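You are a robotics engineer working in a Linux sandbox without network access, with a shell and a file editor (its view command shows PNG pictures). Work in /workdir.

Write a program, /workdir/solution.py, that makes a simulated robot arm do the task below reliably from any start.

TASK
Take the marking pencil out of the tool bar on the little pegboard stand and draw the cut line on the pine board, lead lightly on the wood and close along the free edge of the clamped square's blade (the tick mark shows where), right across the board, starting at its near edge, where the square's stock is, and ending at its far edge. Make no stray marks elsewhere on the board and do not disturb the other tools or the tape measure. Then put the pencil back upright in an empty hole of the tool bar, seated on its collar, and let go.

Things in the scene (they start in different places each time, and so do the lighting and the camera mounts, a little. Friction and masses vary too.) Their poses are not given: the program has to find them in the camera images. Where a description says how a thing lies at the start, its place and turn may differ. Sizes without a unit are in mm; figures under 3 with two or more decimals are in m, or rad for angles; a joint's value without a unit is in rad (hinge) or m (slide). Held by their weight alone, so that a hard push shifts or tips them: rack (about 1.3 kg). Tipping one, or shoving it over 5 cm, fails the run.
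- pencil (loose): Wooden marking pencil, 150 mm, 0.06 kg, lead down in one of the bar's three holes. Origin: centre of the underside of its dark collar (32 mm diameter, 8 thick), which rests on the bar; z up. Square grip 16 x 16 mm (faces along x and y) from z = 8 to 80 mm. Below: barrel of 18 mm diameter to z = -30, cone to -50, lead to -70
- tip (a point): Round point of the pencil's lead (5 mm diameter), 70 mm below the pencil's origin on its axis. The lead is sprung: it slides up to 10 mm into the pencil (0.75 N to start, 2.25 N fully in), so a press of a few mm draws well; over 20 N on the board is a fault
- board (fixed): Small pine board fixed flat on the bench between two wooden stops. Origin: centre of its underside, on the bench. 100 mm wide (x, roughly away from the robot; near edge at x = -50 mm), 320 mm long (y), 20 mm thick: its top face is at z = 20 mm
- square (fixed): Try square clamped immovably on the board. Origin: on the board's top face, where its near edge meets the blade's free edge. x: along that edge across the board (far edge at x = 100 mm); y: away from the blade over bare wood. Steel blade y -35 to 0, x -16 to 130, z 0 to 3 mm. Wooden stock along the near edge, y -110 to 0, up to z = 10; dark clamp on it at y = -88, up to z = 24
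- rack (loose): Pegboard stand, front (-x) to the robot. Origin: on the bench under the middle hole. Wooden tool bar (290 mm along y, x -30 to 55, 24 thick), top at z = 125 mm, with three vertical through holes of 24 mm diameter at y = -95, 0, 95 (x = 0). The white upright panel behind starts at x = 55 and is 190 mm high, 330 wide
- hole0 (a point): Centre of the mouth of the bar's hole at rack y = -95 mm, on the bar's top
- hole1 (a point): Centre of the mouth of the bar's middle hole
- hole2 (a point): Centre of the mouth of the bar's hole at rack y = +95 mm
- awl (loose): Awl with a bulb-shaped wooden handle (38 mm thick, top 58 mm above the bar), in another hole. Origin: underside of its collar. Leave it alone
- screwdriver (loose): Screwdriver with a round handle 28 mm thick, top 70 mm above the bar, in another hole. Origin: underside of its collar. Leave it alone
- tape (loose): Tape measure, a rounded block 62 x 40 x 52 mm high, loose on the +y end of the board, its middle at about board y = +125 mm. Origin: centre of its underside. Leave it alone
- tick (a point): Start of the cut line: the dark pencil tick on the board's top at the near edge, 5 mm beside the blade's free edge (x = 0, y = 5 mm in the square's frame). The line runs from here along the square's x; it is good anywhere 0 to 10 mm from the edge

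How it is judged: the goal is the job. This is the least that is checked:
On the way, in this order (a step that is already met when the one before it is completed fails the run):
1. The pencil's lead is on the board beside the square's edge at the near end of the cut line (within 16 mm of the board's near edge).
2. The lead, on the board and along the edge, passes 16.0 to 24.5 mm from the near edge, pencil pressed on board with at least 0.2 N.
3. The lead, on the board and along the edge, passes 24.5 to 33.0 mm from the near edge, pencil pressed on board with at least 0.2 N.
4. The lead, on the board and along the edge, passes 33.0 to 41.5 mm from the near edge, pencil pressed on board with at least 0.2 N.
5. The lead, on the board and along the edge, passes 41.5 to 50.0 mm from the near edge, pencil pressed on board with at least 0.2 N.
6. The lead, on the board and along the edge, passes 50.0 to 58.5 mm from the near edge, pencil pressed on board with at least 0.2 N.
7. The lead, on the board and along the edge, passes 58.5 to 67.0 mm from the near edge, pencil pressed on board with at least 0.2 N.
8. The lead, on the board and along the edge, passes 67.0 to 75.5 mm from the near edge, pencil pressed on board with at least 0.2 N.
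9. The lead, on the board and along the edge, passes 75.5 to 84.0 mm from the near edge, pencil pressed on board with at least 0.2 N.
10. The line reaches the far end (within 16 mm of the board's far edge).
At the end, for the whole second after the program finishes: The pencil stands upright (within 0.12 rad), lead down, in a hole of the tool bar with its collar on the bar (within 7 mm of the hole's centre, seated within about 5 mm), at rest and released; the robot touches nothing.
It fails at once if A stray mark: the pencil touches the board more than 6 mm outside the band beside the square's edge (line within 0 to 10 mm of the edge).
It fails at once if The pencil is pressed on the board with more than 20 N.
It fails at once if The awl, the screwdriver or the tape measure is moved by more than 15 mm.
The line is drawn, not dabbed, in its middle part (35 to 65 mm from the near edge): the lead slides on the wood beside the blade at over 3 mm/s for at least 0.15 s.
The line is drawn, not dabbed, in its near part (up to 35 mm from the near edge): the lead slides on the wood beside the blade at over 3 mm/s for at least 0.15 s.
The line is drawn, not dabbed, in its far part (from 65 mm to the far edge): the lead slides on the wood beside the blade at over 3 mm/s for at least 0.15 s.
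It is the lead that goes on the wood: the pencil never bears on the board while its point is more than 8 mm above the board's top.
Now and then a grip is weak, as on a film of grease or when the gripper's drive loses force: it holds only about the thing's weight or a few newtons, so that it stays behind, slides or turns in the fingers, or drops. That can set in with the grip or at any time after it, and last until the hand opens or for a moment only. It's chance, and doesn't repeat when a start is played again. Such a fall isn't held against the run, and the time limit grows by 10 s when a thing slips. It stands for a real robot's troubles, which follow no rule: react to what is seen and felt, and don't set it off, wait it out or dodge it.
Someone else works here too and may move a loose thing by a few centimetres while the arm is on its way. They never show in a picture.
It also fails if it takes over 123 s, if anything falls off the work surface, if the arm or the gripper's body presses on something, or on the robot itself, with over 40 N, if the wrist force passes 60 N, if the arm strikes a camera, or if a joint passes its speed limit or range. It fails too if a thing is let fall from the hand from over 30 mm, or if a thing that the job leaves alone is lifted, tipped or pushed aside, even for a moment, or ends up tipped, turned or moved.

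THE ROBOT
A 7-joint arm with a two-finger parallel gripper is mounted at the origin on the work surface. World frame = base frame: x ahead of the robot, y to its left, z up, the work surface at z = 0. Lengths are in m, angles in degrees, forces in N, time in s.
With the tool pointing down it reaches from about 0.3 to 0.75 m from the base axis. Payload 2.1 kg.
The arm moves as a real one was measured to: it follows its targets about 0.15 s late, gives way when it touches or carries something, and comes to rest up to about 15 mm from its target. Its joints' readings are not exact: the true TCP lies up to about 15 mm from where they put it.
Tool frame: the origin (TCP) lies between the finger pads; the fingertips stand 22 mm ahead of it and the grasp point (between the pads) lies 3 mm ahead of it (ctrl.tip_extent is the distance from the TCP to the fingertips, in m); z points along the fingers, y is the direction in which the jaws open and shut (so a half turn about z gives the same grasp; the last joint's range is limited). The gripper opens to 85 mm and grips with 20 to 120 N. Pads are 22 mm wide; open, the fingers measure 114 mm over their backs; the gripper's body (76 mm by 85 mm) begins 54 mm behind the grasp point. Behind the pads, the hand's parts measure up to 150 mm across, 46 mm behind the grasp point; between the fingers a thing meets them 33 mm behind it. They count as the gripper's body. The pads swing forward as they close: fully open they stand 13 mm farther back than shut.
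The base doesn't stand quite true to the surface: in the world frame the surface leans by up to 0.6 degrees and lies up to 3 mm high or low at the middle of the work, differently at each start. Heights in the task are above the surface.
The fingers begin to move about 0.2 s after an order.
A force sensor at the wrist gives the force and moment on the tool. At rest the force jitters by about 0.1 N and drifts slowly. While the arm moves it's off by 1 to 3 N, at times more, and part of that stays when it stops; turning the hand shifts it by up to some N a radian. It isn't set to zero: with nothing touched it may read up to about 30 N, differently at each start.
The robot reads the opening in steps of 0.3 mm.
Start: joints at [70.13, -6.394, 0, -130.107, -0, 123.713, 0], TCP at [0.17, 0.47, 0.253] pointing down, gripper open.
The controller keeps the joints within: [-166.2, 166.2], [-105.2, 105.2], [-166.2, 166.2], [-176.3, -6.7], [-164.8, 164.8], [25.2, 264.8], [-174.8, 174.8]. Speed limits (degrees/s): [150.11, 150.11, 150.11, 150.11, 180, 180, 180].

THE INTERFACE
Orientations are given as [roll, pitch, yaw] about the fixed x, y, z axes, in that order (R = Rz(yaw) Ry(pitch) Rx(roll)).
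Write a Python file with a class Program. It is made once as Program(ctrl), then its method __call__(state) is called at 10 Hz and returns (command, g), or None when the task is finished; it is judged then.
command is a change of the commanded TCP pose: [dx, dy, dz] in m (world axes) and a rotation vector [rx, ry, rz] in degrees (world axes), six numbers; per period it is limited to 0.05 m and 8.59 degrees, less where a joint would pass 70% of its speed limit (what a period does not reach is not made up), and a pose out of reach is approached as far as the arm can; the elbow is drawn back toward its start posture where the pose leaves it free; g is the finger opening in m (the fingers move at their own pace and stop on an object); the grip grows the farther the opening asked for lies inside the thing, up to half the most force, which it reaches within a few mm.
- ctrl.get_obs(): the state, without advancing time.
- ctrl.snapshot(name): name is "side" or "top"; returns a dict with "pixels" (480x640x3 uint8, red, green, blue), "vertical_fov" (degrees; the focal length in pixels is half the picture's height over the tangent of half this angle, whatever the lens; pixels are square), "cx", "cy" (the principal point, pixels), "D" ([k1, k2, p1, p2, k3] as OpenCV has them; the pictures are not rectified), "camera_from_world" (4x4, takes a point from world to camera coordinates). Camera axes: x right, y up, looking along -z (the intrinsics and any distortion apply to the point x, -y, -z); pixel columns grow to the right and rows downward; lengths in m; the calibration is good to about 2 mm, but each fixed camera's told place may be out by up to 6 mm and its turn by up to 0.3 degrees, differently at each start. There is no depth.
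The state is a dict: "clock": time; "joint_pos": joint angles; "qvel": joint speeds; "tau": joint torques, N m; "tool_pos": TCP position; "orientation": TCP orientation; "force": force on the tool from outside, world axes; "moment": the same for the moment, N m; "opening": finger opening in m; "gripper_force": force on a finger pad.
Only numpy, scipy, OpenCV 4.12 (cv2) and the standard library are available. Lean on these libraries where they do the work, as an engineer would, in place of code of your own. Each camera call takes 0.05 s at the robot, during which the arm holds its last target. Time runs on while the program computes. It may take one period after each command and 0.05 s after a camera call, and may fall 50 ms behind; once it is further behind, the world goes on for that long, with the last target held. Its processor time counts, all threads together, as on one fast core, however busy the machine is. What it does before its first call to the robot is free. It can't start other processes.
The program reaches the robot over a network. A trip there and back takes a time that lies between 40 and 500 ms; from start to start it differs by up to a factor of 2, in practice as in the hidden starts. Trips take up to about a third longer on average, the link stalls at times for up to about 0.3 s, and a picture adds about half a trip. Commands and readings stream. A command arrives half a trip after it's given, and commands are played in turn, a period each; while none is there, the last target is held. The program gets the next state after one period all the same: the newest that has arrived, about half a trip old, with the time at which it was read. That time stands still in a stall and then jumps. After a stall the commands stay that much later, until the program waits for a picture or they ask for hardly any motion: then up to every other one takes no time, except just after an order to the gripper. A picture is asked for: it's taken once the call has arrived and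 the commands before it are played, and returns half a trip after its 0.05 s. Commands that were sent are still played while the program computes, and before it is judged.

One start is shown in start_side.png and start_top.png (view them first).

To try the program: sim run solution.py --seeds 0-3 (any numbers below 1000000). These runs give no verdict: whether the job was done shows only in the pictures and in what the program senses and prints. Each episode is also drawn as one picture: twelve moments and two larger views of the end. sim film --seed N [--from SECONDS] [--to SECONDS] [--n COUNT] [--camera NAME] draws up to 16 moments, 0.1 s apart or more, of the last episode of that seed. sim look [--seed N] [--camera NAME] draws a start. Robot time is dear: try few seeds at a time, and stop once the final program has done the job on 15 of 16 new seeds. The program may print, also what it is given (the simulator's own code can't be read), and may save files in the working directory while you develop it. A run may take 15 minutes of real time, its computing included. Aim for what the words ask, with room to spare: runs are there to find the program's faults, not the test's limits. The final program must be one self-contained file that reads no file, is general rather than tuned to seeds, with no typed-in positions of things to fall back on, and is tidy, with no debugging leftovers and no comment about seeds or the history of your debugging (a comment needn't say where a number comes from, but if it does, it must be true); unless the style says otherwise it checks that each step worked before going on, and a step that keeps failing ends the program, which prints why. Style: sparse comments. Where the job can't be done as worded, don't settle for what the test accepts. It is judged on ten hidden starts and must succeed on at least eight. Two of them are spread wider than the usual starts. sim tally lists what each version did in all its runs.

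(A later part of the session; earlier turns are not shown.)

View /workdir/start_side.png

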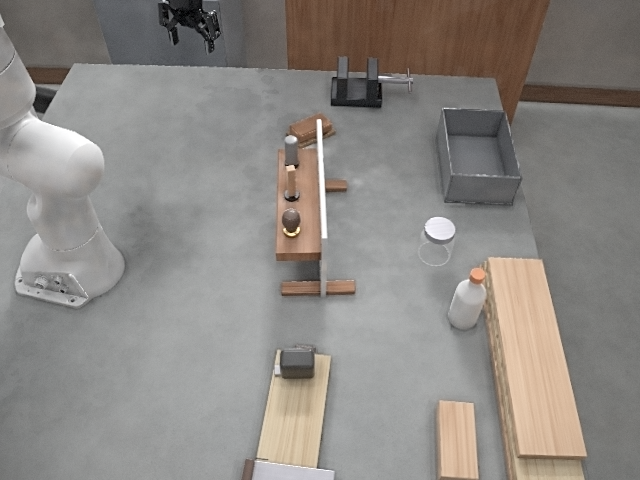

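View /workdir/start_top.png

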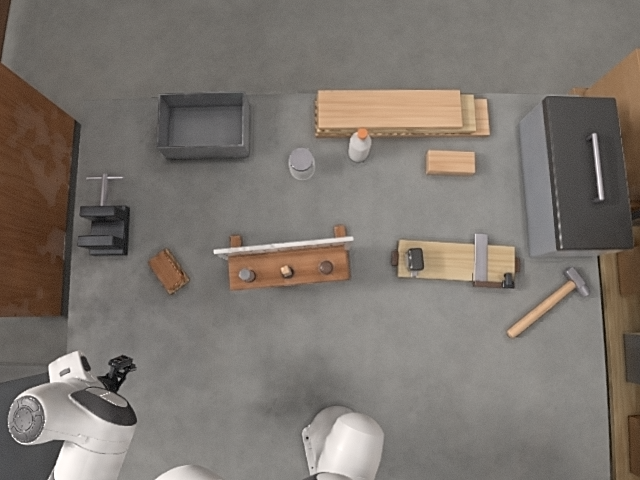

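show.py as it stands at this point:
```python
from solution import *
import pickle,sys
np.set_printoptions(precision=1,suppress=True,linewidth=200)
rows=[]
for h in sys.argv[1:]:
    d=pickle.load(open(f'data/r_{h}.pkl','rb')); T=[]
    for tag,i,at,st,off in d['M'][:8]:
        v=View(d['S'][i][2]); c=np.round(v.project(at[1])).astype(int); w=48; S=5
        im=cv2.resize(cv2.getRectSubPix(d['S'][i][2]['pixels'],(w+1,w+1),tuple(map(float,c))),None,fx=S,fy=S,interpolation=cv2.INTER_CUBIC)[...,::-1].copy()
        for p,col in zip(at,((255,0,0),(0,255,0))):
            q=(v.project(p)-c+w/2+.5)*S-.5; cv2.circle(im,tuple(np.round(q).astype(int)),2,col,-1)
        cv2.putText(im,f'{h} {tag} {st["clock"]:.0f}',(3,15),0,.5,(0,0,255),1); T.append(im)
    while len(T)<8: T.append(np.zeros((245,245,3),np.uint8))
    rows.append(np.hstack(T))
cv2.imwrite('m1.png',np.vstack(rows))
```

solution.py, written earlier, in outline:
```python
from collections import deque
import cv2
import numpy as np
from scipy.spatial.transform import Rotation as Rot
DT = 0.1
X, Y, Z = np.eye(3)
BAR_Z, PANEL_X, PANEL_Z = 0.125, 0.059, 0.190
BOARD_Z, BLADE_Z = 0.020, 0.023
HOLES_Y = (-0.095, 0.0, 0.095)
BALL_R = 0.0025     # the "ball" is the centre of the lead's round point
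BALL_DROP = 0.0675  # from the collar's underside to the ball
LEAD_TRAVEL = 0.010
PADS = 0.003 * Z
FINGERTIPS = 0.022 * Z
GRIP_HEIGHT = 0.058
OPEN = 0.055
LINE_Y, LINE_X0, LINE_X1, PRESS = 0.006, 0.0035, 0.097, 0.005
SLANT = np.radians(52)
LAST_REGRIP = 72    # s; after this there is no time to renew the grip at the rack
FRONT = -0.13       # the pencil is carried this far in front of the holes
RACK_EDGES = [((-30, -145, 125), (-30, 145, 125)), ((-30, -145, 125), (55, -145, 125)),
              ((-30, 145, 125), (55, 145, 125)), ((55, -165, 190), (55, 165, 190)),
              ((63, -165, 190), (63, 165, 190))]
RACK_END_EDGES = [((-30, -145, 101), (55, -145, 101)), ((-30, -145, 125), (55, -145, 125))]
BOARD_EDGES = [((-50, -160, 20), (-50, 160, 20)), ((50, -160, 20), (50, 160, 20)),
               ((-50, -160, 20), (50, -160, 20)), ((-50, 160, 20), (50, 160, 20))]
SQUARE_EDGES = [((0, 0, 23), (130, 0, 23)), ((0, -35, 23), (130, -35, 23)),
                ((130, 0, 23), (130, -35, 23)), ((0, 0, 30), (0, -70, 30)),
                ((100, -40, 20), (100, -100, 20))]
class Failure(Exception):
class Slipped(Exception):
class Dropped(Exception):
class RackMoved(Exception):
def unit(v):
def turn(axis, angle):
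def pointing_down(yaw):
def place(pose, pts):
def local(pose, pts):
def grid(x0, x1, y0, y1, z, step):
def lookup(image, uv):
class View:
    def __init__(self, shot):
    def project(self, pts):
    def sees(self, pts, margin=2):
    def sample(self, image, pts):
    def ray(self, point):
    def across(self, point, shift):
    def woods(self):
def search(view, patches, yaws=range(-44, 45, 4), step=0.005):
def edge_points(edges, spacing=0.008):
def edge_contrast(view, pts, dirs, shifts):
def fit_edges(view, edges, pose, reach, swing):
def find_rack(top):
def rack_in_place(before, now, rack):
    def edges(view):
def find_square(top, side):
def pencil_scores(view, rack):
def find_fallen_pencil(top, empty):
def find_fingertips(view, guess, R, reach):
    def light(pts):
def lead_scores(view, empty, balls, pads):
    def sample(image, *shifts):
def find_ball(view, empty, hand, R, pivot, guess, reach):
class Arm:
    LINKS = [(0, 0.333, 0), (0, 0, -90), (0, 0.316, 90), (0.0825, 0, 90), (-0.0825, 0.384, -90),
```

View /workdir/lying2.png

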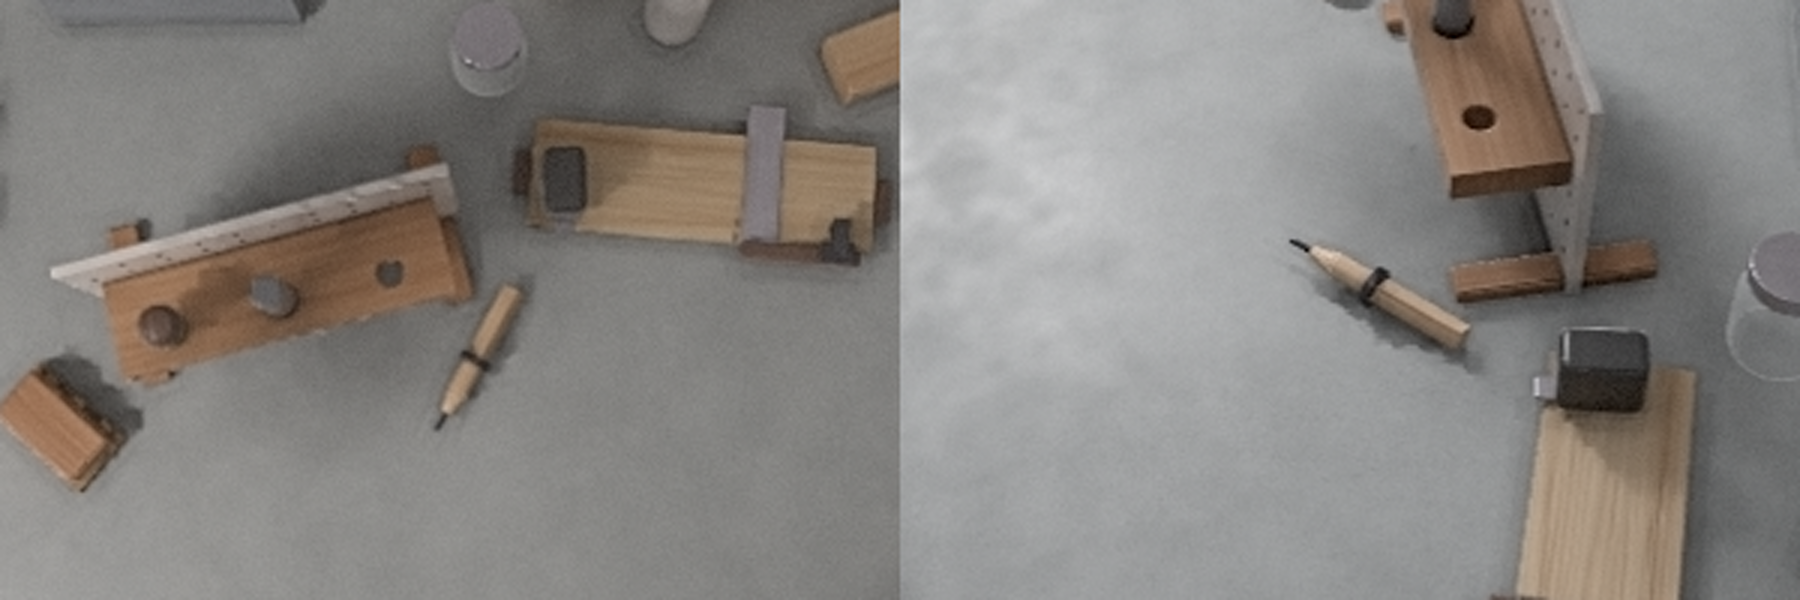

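```bash
cd /workdir; python3 show.py c36371 70217b 926176 7a1bea 6968a2 e18929 c7d235; python3 - <<'E'
from solution import *
import pickle
a=pickle.load(open('data/r_b13ab1.pkl','rb'));b=pickle.load(open('data/r_70217b.pkl','rb'));c=pickle.load(open('data/r_e18929.pkl','rb'))
cv2.imwrite('m2.png',np.vstack([np.hstack([a['S'][0][2]['pixels'],a['S'][1][2]['pixels']]),np.hstack([b['S'][-4][2]['pixels'],c['S'][2][2]['pixels']])])[...,::-1])
top,side=View(a['S'][0][2]),View(a['S'][1][2]); print(find_square(top,side)); r,m=find_rack(top); print(r,m,fit_edges(side,RACK_EDGES+RACK_END_EDGES,r,.024,.015),pencil_scores(top,r),pencil_scores(side,r))
E
```

View /workdir/m1.png

View /workdir/m2.png

```text
(array([ 0.855     , -0.06315   ,  0.06562634]), array([ 0.84576482, -0.16417926,  0.02812634]), np.float64(0.18155358795426849))
[0.52995    0.13545    0.13362634] 0.4989175105440444 (array([0.52155   , 0.1351    , 0.13562634]), np.float64(0.48047922834565365)) [ 0.        12.31273    0.8215689] [0.10251442 5.515994   0.04698845]
```

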